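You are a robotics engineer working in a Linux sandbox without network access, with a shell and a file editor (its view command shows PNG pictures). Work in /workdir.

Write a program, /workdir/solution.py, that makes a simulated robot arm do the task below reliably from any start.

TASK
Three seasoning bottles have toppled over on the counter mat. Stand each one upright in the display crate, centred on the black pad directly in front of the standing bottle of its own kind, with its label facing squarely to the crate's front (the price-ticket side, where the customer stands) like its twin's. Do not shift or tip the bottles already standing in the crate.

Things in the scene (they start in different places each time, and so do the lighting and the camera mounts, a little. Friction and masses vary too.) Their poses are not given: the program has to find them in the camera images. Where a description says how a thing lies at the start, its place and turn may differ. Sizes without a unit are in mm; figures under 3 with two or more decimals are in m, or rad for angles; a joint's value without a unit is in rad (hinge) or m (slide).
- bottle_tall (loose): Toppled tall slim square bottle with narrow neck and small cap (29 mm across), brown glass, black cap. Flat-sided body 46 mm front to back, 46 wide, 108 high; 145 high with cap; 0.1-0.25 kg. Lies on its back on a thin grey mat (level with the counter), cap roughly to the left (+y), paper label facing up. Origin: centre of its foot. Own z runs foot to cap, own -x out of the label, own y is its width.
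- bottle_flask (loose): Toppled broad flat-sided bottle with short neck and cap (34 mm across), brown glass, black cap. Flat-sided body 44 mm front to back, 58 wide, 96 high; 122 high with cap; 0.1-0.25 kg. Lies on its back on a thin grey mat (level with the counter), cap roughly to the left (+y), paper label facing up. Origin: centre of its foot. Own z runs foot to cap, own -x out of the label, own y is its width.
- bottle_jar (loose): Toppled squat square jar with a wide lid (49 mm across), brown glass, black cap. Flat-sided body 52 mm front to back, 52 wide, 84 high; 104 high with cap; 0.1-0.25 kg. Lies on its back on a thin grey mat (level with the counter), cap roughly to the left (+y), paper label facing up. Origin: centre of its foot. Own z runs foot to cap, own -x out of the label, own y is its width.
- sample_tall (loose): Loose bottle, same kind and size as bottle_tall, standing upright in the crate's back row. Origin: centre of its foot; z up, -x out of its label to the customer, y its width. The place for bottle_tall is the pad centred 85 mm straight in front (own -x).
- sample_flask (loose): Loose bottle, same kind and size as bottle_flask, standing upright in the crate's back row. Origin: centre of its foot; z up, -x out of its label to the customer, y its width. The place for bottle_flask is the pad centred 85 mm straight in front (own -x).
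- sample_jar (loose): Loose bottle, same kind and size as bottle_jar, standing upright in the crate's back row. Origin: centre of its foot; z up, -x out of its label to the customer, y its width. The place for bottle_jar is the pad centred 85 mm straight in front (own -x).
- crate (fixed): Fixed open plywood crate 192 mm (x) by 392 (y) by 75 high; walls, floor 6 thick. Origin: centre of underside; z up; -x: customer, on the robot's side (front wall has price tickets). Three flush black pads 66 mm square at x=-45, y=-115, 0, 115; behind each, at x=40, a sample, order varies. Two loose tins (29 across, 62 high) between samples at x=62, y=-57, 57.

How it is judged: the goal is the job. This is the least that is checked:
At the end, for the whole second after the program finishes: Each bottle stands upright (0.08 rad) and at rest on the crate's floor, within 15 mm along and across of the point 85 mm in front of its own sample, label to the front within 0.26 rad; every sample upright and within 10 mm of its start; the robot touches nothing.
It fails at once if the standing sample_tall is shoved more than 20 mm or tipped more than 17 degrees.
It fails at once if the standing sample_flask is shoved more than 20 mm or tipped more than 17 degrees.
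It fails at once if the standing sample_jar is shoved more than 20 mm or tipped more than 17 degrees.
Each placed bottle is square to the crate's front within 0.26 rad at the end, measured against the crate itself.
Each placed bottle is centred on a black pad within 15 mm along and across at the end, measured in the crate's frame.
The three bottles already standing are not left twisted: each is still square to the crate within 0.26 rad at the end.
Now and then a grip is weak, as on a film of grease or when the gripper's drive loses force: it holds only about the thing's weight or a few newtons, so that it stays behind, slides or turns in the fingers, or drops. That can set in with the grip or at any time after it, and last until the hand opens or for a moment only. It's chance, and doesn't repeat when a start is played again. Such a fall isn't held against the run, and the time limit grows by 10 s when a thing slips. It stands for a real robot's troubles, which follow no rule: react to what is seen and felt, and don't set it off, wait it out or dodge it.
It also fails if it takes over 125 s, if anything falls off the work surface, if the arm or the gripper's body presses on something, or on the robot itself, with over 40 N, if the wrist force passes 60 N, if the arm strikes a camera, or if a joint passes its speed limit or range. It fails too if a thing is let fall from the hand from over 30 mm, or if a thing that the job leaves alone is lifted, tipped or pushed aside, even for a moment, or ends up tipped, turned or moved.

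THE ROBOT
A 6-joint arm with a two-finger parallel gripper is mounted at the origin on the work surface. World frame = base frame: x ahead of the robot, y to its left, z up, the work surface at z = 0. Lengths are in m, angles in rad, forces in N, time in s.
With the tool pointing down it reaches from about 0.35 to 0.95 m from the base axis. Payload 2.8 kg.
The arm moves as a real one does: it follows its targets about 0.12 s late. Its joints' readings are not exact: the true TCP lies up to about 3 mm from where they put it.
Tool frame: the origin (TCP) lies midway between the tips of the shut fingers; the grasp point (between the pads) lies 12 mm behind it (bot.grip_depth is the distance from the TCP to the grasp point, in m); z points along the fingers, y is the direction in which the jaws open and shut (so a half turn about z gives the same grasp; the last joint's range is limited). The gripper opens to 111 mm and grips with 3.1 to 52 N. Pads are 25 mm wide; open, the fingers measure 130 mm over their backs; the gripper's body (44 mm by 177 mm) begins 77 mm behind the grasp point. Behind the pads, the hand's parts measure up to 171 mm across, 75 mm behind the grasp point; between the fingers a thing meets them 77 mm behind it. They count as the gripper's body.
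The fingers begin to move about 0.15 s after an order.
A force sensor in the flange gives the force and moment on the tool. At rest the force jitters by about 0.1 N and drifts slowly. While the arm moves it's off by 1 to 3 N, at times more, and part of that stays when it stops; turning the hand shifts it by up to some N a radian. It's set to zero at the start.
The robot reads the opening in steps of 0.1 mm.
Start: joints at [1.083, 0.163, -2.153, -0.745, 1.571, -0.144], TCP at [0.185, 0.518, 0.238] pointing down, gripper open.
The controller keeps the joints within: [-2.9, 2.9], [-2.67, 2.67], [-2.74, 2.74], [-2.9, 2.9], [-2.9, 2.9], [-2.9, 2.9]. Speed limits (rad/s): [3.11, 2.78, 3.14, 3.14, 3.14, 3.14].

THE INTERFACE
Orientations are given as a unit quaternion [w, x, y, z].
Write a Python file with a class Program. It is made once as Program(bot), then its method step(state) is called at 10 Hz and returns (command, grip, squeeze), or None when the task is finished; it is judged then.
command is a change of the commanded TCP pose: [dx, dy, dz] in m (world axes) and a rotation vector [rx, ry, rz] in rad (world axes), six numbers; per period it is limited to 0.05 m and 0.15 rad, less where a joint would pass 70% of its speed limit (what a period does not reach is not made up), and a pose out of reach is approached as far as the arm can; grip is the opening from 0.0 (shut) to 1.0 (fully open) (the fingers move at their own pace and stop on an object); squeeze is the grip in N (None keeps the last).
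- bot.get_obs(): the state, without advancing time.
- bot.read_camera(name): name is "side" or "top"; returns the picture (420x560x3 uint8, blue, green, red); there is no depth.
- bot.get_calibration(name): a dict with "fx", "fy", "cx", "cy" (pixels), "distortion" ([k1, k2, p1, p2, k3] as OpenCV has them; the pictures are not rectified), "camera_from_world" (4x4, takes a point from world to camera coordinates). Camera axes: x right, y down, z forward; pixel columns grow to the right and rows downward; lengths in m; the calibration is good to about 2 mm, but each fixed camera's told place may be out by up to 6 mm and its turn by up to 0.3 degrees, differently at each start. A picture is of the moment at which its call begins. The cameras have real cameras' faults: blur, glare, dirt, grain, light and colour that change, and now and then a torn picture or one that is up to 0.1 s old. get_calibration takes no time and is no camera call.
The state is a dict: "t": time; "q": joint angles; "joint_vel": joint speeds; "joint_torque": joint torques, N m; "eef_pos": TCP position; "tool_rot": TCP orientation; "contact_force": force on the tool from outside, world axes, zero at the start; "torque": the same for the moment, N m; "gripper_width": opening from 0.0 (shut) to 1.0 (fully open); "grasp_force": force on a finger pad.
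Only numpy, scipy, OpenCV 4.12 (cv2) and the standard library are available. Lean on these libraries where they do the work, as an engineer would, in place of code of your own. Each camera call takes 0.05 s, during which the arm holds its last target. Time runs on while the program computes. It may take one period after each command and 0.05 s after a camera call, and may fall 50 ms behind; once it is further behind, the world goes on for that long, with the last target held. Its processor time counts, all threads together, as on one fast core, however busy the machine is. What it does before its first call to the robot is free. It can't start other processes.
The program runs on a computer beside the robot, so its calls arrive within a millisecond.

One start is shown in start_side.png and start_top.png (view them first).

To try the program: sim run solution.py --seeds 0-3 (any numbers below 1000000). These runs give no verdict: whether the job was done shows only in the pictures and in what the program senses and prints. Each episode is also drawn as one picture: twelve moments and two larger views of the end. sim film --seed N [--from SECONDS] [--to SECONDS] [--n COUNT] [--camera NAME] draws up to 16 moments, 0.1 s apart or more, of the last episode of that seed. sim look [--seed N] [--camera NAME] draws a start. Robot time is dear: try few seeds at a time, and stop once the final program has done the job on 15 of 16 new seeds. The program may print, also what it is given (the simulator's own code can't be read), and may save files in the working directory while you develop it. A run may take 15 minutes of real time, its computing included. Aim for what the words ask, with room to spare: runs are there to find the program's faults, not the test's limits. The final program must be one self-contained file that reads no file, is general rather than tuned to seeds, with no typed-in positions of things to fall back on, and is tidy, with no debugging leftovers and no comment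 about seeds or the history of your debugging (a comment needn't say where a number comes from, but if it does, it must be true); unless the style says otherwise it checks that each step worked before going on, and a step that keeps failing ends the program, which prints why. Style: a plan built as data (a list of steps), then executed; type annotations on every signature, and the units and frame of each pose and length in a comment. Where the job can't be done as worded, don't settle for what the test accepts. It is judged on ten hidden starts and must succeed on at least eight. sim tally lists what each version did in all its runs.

View /workdir/start_side.png

View /workdir/start_top.png

```bash
cd /workdir; ls -la; sim --help; sim run --help; nproc; python3 -c "import cv2,scipy,numpy,sys;print(cv2.__version__,scipy.__version__,numpy.__version__,sys.version)"
```

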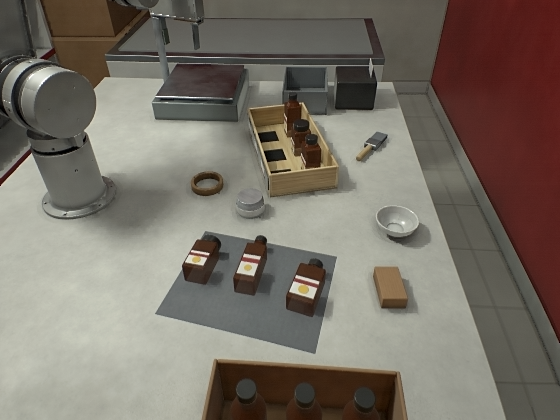

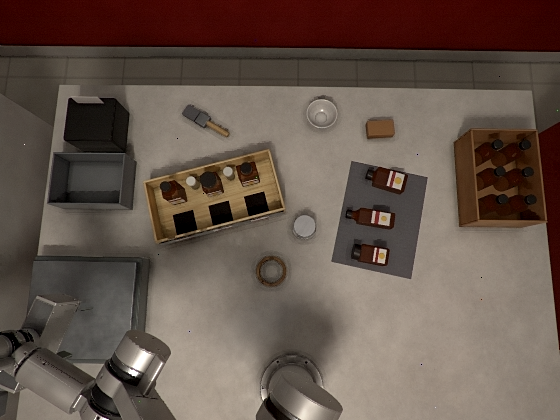

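```text
total 604
drwxr-xr-x  3 agent agent   4096 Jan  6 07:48 .
drwxr-xr-x 23 root  root    4096 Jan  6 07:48 ..
drwxr-xr-x  2 agent agent   4096 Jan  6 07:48 pics
-rw-r--r--  1 agent agent 281108 Jan  1  1970 start_side.png
-rw-r--r--  1 agent agent 320945 Jan  1  1970 start_top.png
usage: sim [-h] {run,look,film,tally} ...

positional arguments:
  {run,look,film,tally}

options:
  -h, --help            show this help message and exit
usage: sim run [-h] [--seeds SEEDS] [--film] program

positional arguments:
  program

options:
  -h, --help     show this help message and exit
  --seeds SEEDS
  --film
4
4.12.0 1.16.1 2.3.5 3.13.15 (main, Aug  5 2026, 12:25:43) [GCC 15.3.0]
```

```bash
cd /workdir; mkdir -p data; cat > probe.py <<'E'
import numpy as np, pickle, os, time
class Program:
    def __init__(self, bot):
        self.bot=bot
    def step(self, state):
        b=self.bot
        d={'state':state,'cal':{n:b.get_calibration(n) for n in('side','top')},'img':{n:[b.read_camera(n) for _ in range(5)] for n in('side','top')}}
        k=len(os.listdir('data'))
        pickle.dump(d,open(f'data/p{time.time():.3f}.pkl','wb'))
        if k==0: print(state,d['cal'],b.grip_depth,dir(b))
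        return None
E
sim run probe.py --seeds 0-3; ls -la data pics; sim look --help; sim film --help
```

```text
seed 0: ran (1.8 s)
  peaks (forces smoothed over 0.04 s; joint_speed as a share of its limit): {'wrist_N': 0.01, 'joint_speed': 0.0}
  printed:
    {'t': 0.0, 'q': array([ 1.08259256,  0.16307775, -2.15381364, -0.74449002,  1.57080023,
           -0.14441937]), 'joint_vel': array([ 0.00091313, -0.00052301, -0.00173487, -0.00069318, -0.0018799 ,
           -0.00053946]), 'joint_torque': array([ 7.14328588e-03, -3.02740393e+01,  1.65563448e+01, -4.37137849e+00,
           -2.34965426e-03,  3.56361173e-03]), 'eef_pos': array([0.18518086, 0.51741474, 0.23784493]), 'tool_rot': array([ 3.61058337e-04,  8.17634270e-01,  5.75737402e-01, -7.16719608e-04]), 'contact_force': array([0., 0., 0.]), 'torque': array([-3.64793986e-05, -5.13276792e-04,  3.10486469e-04]), 'grasp_force': 0.0, 'gripper_width': 1.0005767844268205} {'side': {'fx': 426.3875, 'fy': 426.3875, 'cx': 272.7625, 'cy': 183.51250000000002, 'distortion': array([ 0.16, -0.22,  0.  ,  0.  ,  0.  ]), 'camera_from_world': array([[ 0.99636325,  0.08486015,  0.00768239, -0.53230552],
           [ 0.05634703, -0.58857352, -0.80647766,  0.01245381],
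           [-0.06391617,  0.80397759, -0.59121465,  1.19626505],
           [ 0.        ,  0.        ,  0.        ,  1.        ]])}, 'top': {'fx': 377.475, 'fy': 377.06666666666666, 'cx': 287.94083333333333, 'cy': 210.02499999999998, 'distortion': array([-5.457e-02,  6.415e-02,  2.800e-04, -1.000e-05, -2.073e-02]), 'camera_from_world': array([[-0.00730035, -0.99997183,  0.0017431 ,  0.00680038],
           [-0.98425328,  0.0068777 , -0.17663007,  0.53232084],
           [ 0.1766131 , -0.00300511, -0.98427576,  1.09588327],
           [ 0.        ,  0.        ,  0.        ,  1.        ]])}} 0.0115 ['PlanningError', '__class__', '__delattr__', '__dict__', '__dir__', '__doc__', '__eq__', '__format__', '__ge__', '__getattribute__', '__getstate__', '__gt__', '__hash__', '__init__', '__init_subclass__', '__le__', '__lt__', '__module__', '__ne__', '__new__', '__reduce__', '__reduce_ex__', '__repr__', '__setattr__', '__sizeof__', '__str__', '__subclasshook__', '__weakref__', 'get_calibration', 'get_obs', 'grip_depth', 'read_camera']
seed 1: ran (1.8 s)
  peaks (forces smoothed over 0.04 s; joint_speed as a share of its limit): {'wrist_N': 0.01, 'joint_speed': 0.0}
seed 2: ran (1.8 s)
  peaks (forces smoothed over 0.04 s; joint_speed as a share of its limit): {'wrist_N': 0.01, 'joint_speed': 0.0}
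seed 3: ran (1.8 s)
  peaks (forces smoothed over 0.04 s; joint_speed as a share of its limit): {'wrist_N': 0.01, 'joint_speed': 0.0}
4 run
data:
total 27592
drwxr-xr-x 2 agent agent    4096 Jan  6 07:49 .
drwxr-xr-x 4 agent agent    4096 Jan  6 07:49 ..
-rw-r--r-- 1 agent agent 7057896 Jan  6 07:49 p1799221799.192.pkl
-rw-r--r-- 1 agent agent 7057896 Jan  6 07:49 p1799221799.270.pkl
-rw-r--r-- 1 agent agent 7057896 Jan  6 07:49 p1799221799.295.pkl
-rw-r--r-- 1 agent agent 7057896 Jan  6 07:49 p1799221799.460.pkl

pics:
total 8
drwxr-xr-x 2 agent agent 4096 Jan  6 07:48 .
drwxr-xr-x 4 agent agent 4096 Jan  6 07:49 ..
usage: sim look [-h] [--seed SEED] [--camera CAMERA]

options:
  -h, --help       show this help message and exit
  --seed SEED
  --camera CAMERA
usage: sim film [-h] [--seed SEED] [--from START] [--to STOP] [--n N]
                [--camera CAMERA]

options:
  -h, --help       show this help message and exit
  --seed SEED
  --from START
  --to STOP
  --n N
  --camera CAMERA
```

```bash
cd /workdir; cat > v.py <<'E'
import pickle,glob,cv2,numpy as np
fs=sorted(glob.glob('data/p*.pkl'))
rows=[]
for f in fs:
    d=pickle.load(open(f,'rb'))
    rows.append(np.hstack([d['img']['top'][0],d['img']['side'][0]]))
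    for n in('top','side'):
        T=d['cal'][n]['camera_from_world'];print(n,-T[:3,:3].T@T[:3,3], [float(np.abs(i.astype(float)-d['img'][n][0]).mean().round(2)) for i in d['img'][n]],[i.mean().round(1) for i in d['img'][n]])
cv2.imwrite('o.png',np.vstack(rows))
d=pickle.load(open(fs[0],'rb'))
t=np.median(d['img']['top'],0).astype(np.uint8);s=np.median(d['img']['side'],0).astype(np.uint8)
cv2.imwrite('o2.png',cv2.resize(t[110:310,120:460],None,fx=5,fy=5,interpolation=cv2.INTER_CUBIC))
cv2.imwrite('o3.png',cv2.resize(s[70:360,130:400],None,fx=5,fy=5,interpolation=cv2.INTER_CUBIC))
E
python3 v.py
```

View /workdir/o.png

View /workdir/o2.png

View /workdir/o3.png

```text
top [0.33044083 0.00643229 1.17266336] [0.0, 27.98, 10.42, 16.03, 1.02] [np.float64(106.6), np.float64(134.5), np.float64(96.1), np.float64(122.6), np.float64(106.5)]
side [ 0.60612861 -0.90926878  0.72138251] [0.0, 0.2, 0.2, 0.2, 0.2] [np.float64(130.6), np.float64(130.6), np.float64(130.6), np.float64(130.6), np.float64(130.6)]
top [0.33739392 0.0171619  1.19994249] [0.0, 11.88, 2.18, 9.91, 1.76] [np.float64(95.9), np.float64(107.8), np.float64(97.4), np.float64(105.8), np.float64(95.8)]
side [ 0.58567504 -0.88541443  0.72207807] [0.0, 1.17, 1.17, 1.17, 1.17] [np.float64(109.9), np.float64(109.9), np.float64(109.9), np.float64(109.9), np.float64(109.9)]
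top [0.3243642  0.03396015 1.19903216] [0.0, 5.68, 5.08, 5.51, 14.08] [np.float64(86.6), np.float64(86.2), np.float64(84.7), np.float64(85.7), np.float64(72.7)]
side [ 0.60196875 -0.89100862  0.75755751] [0.0, 0.39, 0.31, 0.23, 0.46] [np.float64(128.4), np.float64(128.5), np.float64(128.4), np.float64(128.4), np.float64(128.5)]
top [0.31293481 0.01700484 1.19372275] [0.0, 24.64, 1.08, 1.08, 27.29] [np.float64(123.6), np.float64(98.9), np.float64(123.6), np.float64(123.6), np.float64(150.8)]
side [ 0.6056953  -0.89493987  0.73580086] [0.0, 3.61, 2.84, 1.26, 4.85] [np.float64(148.7), np.float64(149.4), np.float64(149.8), np.float64(148.5), np.float64(150.8)]
```

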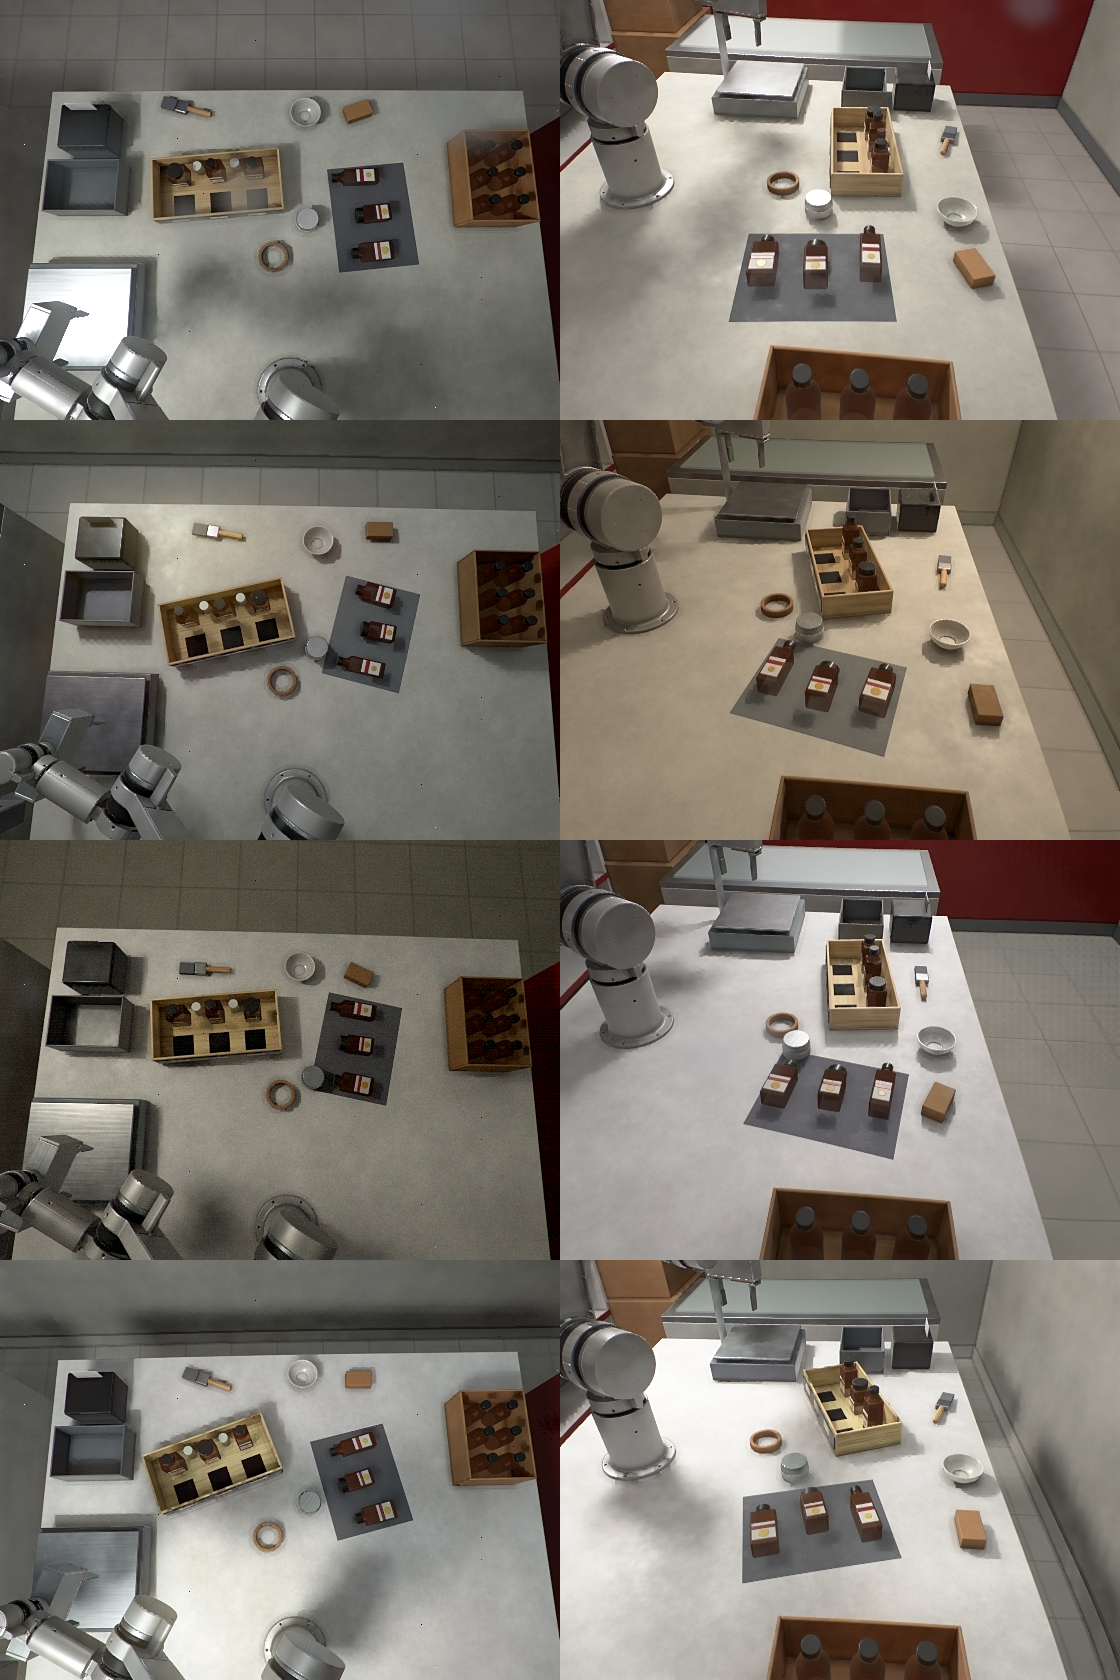

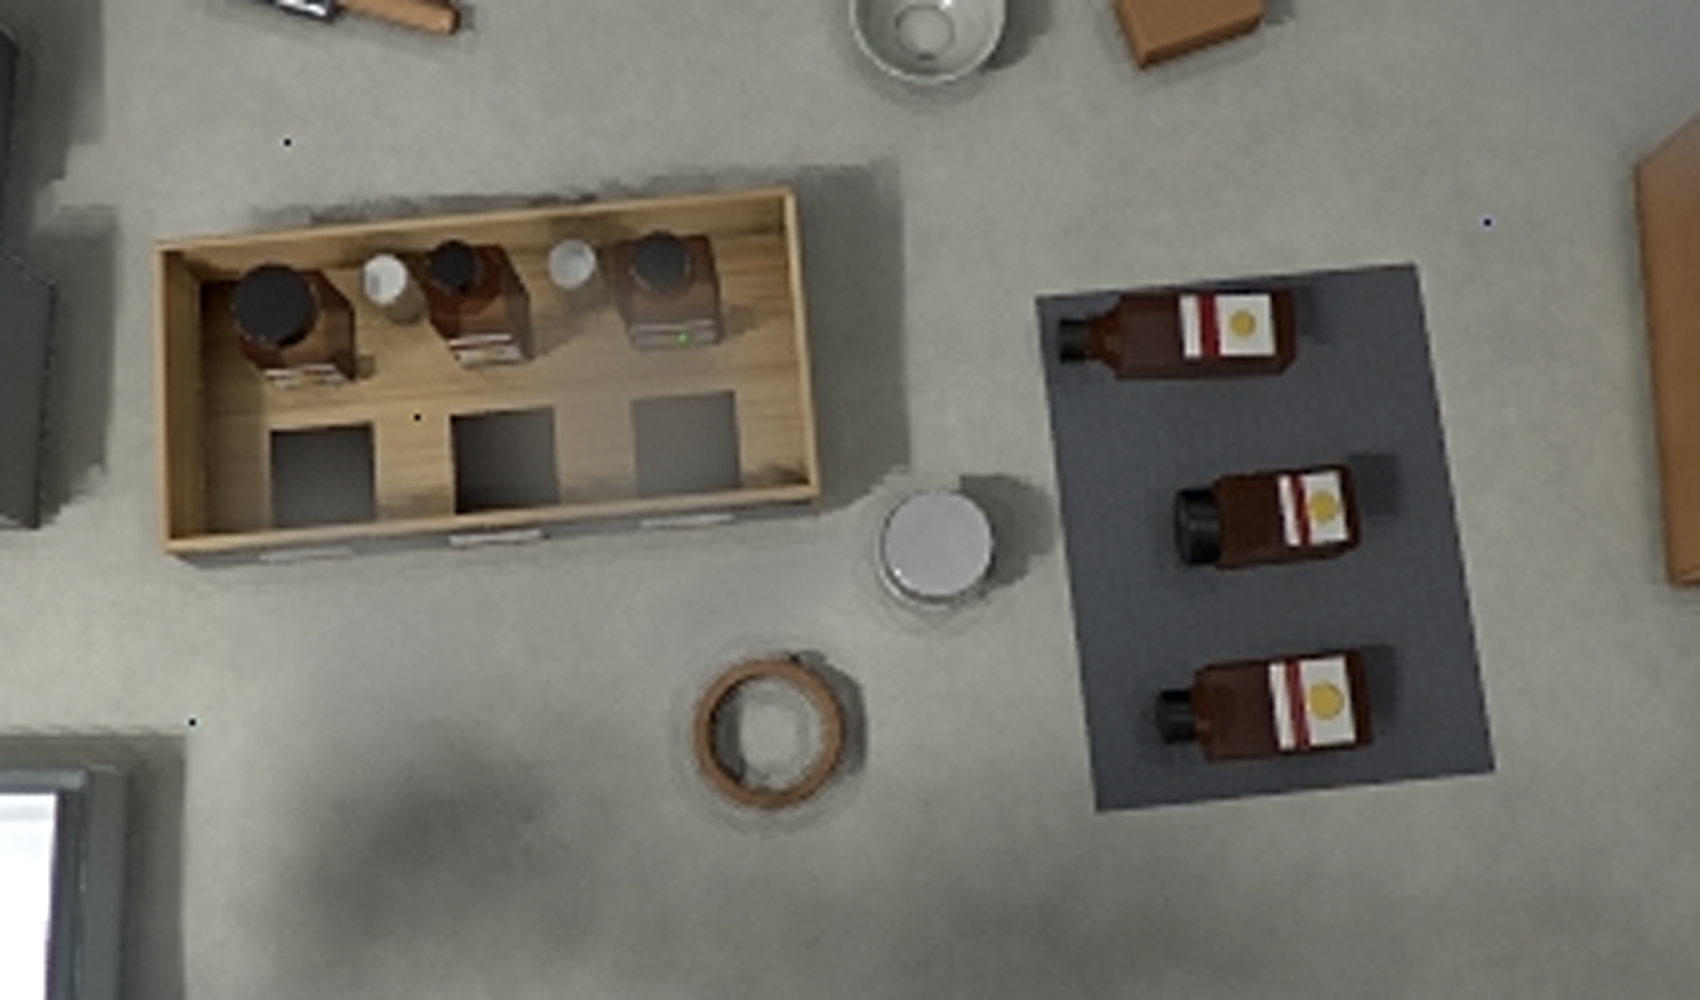

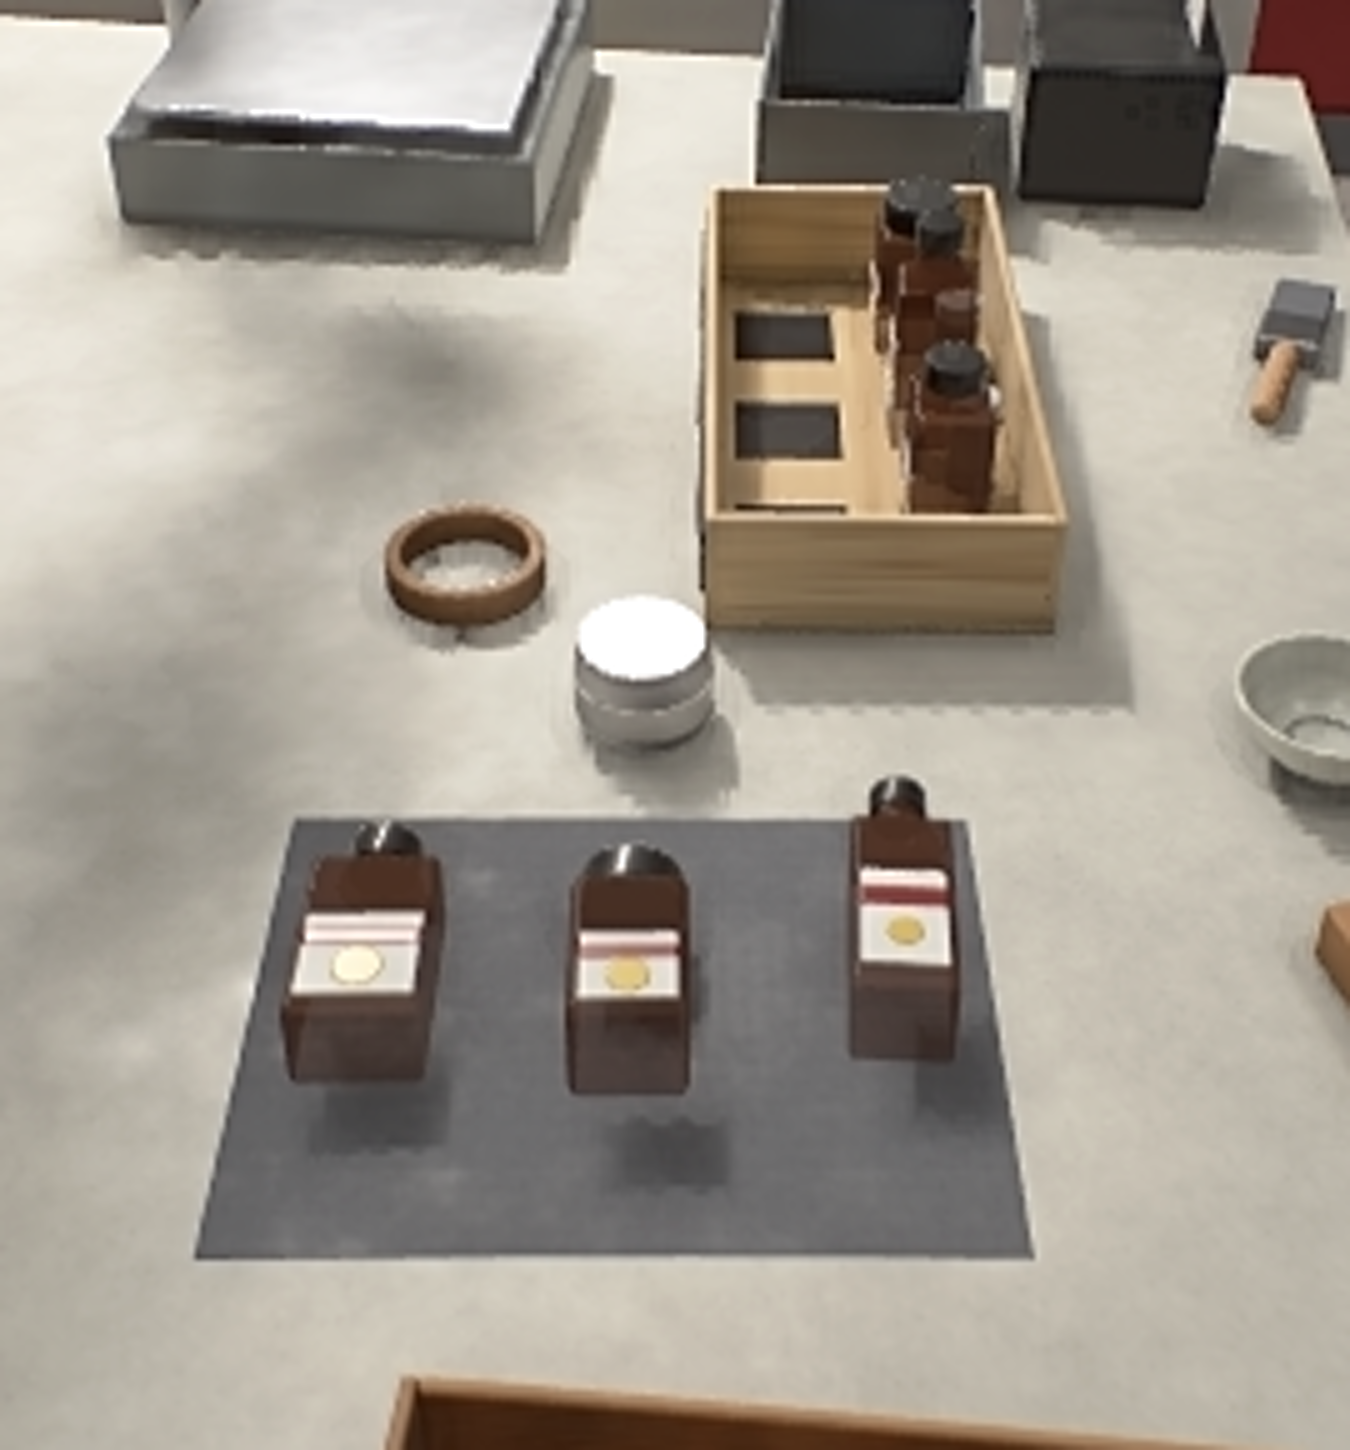

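```bash
cd /workdir; cat > probe2.py <<'E'
import numpy as np, pickle, os, time
from scipy.spatial.transform import Rotation as R
def tool(yaw,tilt):
    # tool z = down tilted toward direction yaw
    h=np.array([np.cos(yaw),np.sin(yaw),0]);z=np.sin(tilt)*h-np.cos(tilt)*np.array([0,0,1.]);y=np.array([np.sin(yaw),-np.cos(yaw),0])
    return R.from_matrix(np.c_[np.cross(y,z),y,z])
class Program:
    def __init__(self, bot):
        self.bot=bot; self.g=None; self.log=[]; self.im=[]
    def run(self):
        s=self.s; p=s['eef_pos'].copy(); r=R.from_quat(s['tool_rot'],scalar_first=True)
        for P,Q,g in [([.5,.2,.3],tool(0,0),1),([.53,.1,.24],tool(0,.785),.7),([.55,-.25,.2],tool(-1.57,.785),.7),([.55,-.25,.2],tool(-1.57,-.5),0),([.55,-.3,.15],tool(0,0),1)]:
            P=np.array(P);dp=P-p;dr=(Q*r.inv()).as_rotvec();n=int(max(np.linalg.norm(dp)/.025,np.linalg.norm(dr)/.08,3))+1
            u=np.diff((1-np.cos(np.linspace(0,np.pi,n+1)))/2)
            for k in u: yield (np.r_[dp*k,dr*k],g,20)
            for k in range(6): yield (np.zeros(6),g,20)
            p,r=P,Q
            s=self.s;print(s['t'],s['q'].round(2),(s['eef_pos']-p).round(4),(R.from_quat(s['tool_rot'],scalar_first=True)*r.inv()).as_rotvec().round(4),s['contact_force'].round(2),s['torque'].round(3))
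            self.im.append((s,{n:self.bot.read_camera(n) for n in('side','top')}))
    def step(self, state):
        self.s=state; self.log.append(state)
        if self.g is None: self.g=self.run()
        c=next(self.g,None)
        if c is None: pickle.dump((self.log,self.im,{n:self.bot.get_calibration(n) for n in('side','top')}),open('kin.pkl','wb'))
        return c
E
sim run probe2.py --seeds 4; python3 -c "
import pickle,cv2,numpy as np
l,im,c=pickle.load(open('kin.pkl','rb'))
cv2.imwrite('o.png',np.vstack([np.hstack([i['top'],i['side']]) for s,i in im[1:]]))"
```

View /workdir/o.png

```text
seed 4: ran (13.5 s)
  peaks (forces smoothed over 0.04 s; joint_speed as a share of its limit): {'wrist_N': 0.96, 'joint_speed': 0.7}
  printed:
    2.5 [ 0.23  0.03 -2.08 -0.54  1.57  0.23] [0.0001 0.0006 0.001 ] [ 0.0005 -0.0021  0.0002] [0.36 5.58 0.14] [ 0.17  -0.002 -0.051]
    4.2 [ 0.1   0.55 -2.57 -2.2   1.51  0.08] [0.0002 0.0188 0.008 ] [0.0017 0.1367 0.0008] [ 0.17  4.97 -2.52] [0.16  0.436 0.052]
    6.9 [-0.31  0.49 -2.24 -1.39  0.96  1.19] [-0.0004  0.0188  0.0076] [ 0.1372 -0.0017  0.0012] [ 7.2   6.54 -2.34] [ 0.626 -0.225  0.035]
    9.3 [-0.71  0.41 -1.74 -0.12  2.04  0.75] [-0.0002  0.0188  0.008 ] [ 0.1366 -0.002  -0.0014] [6.36 3.91 2.22] [-0.272 -0.099 -0.191]
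    12.1 [-0.57  0.46 -1.93 -0.71  1.5  -0.57] [-0.0001  0.0188  0.0076] [ 0.0027  0.1375 -0.0003] [1.75 4.95 0.48] [ 0.131 -0.134 -0.055]
seed 4 drawn, picture: /workdir/pics/film_5_4.png
1 run
```

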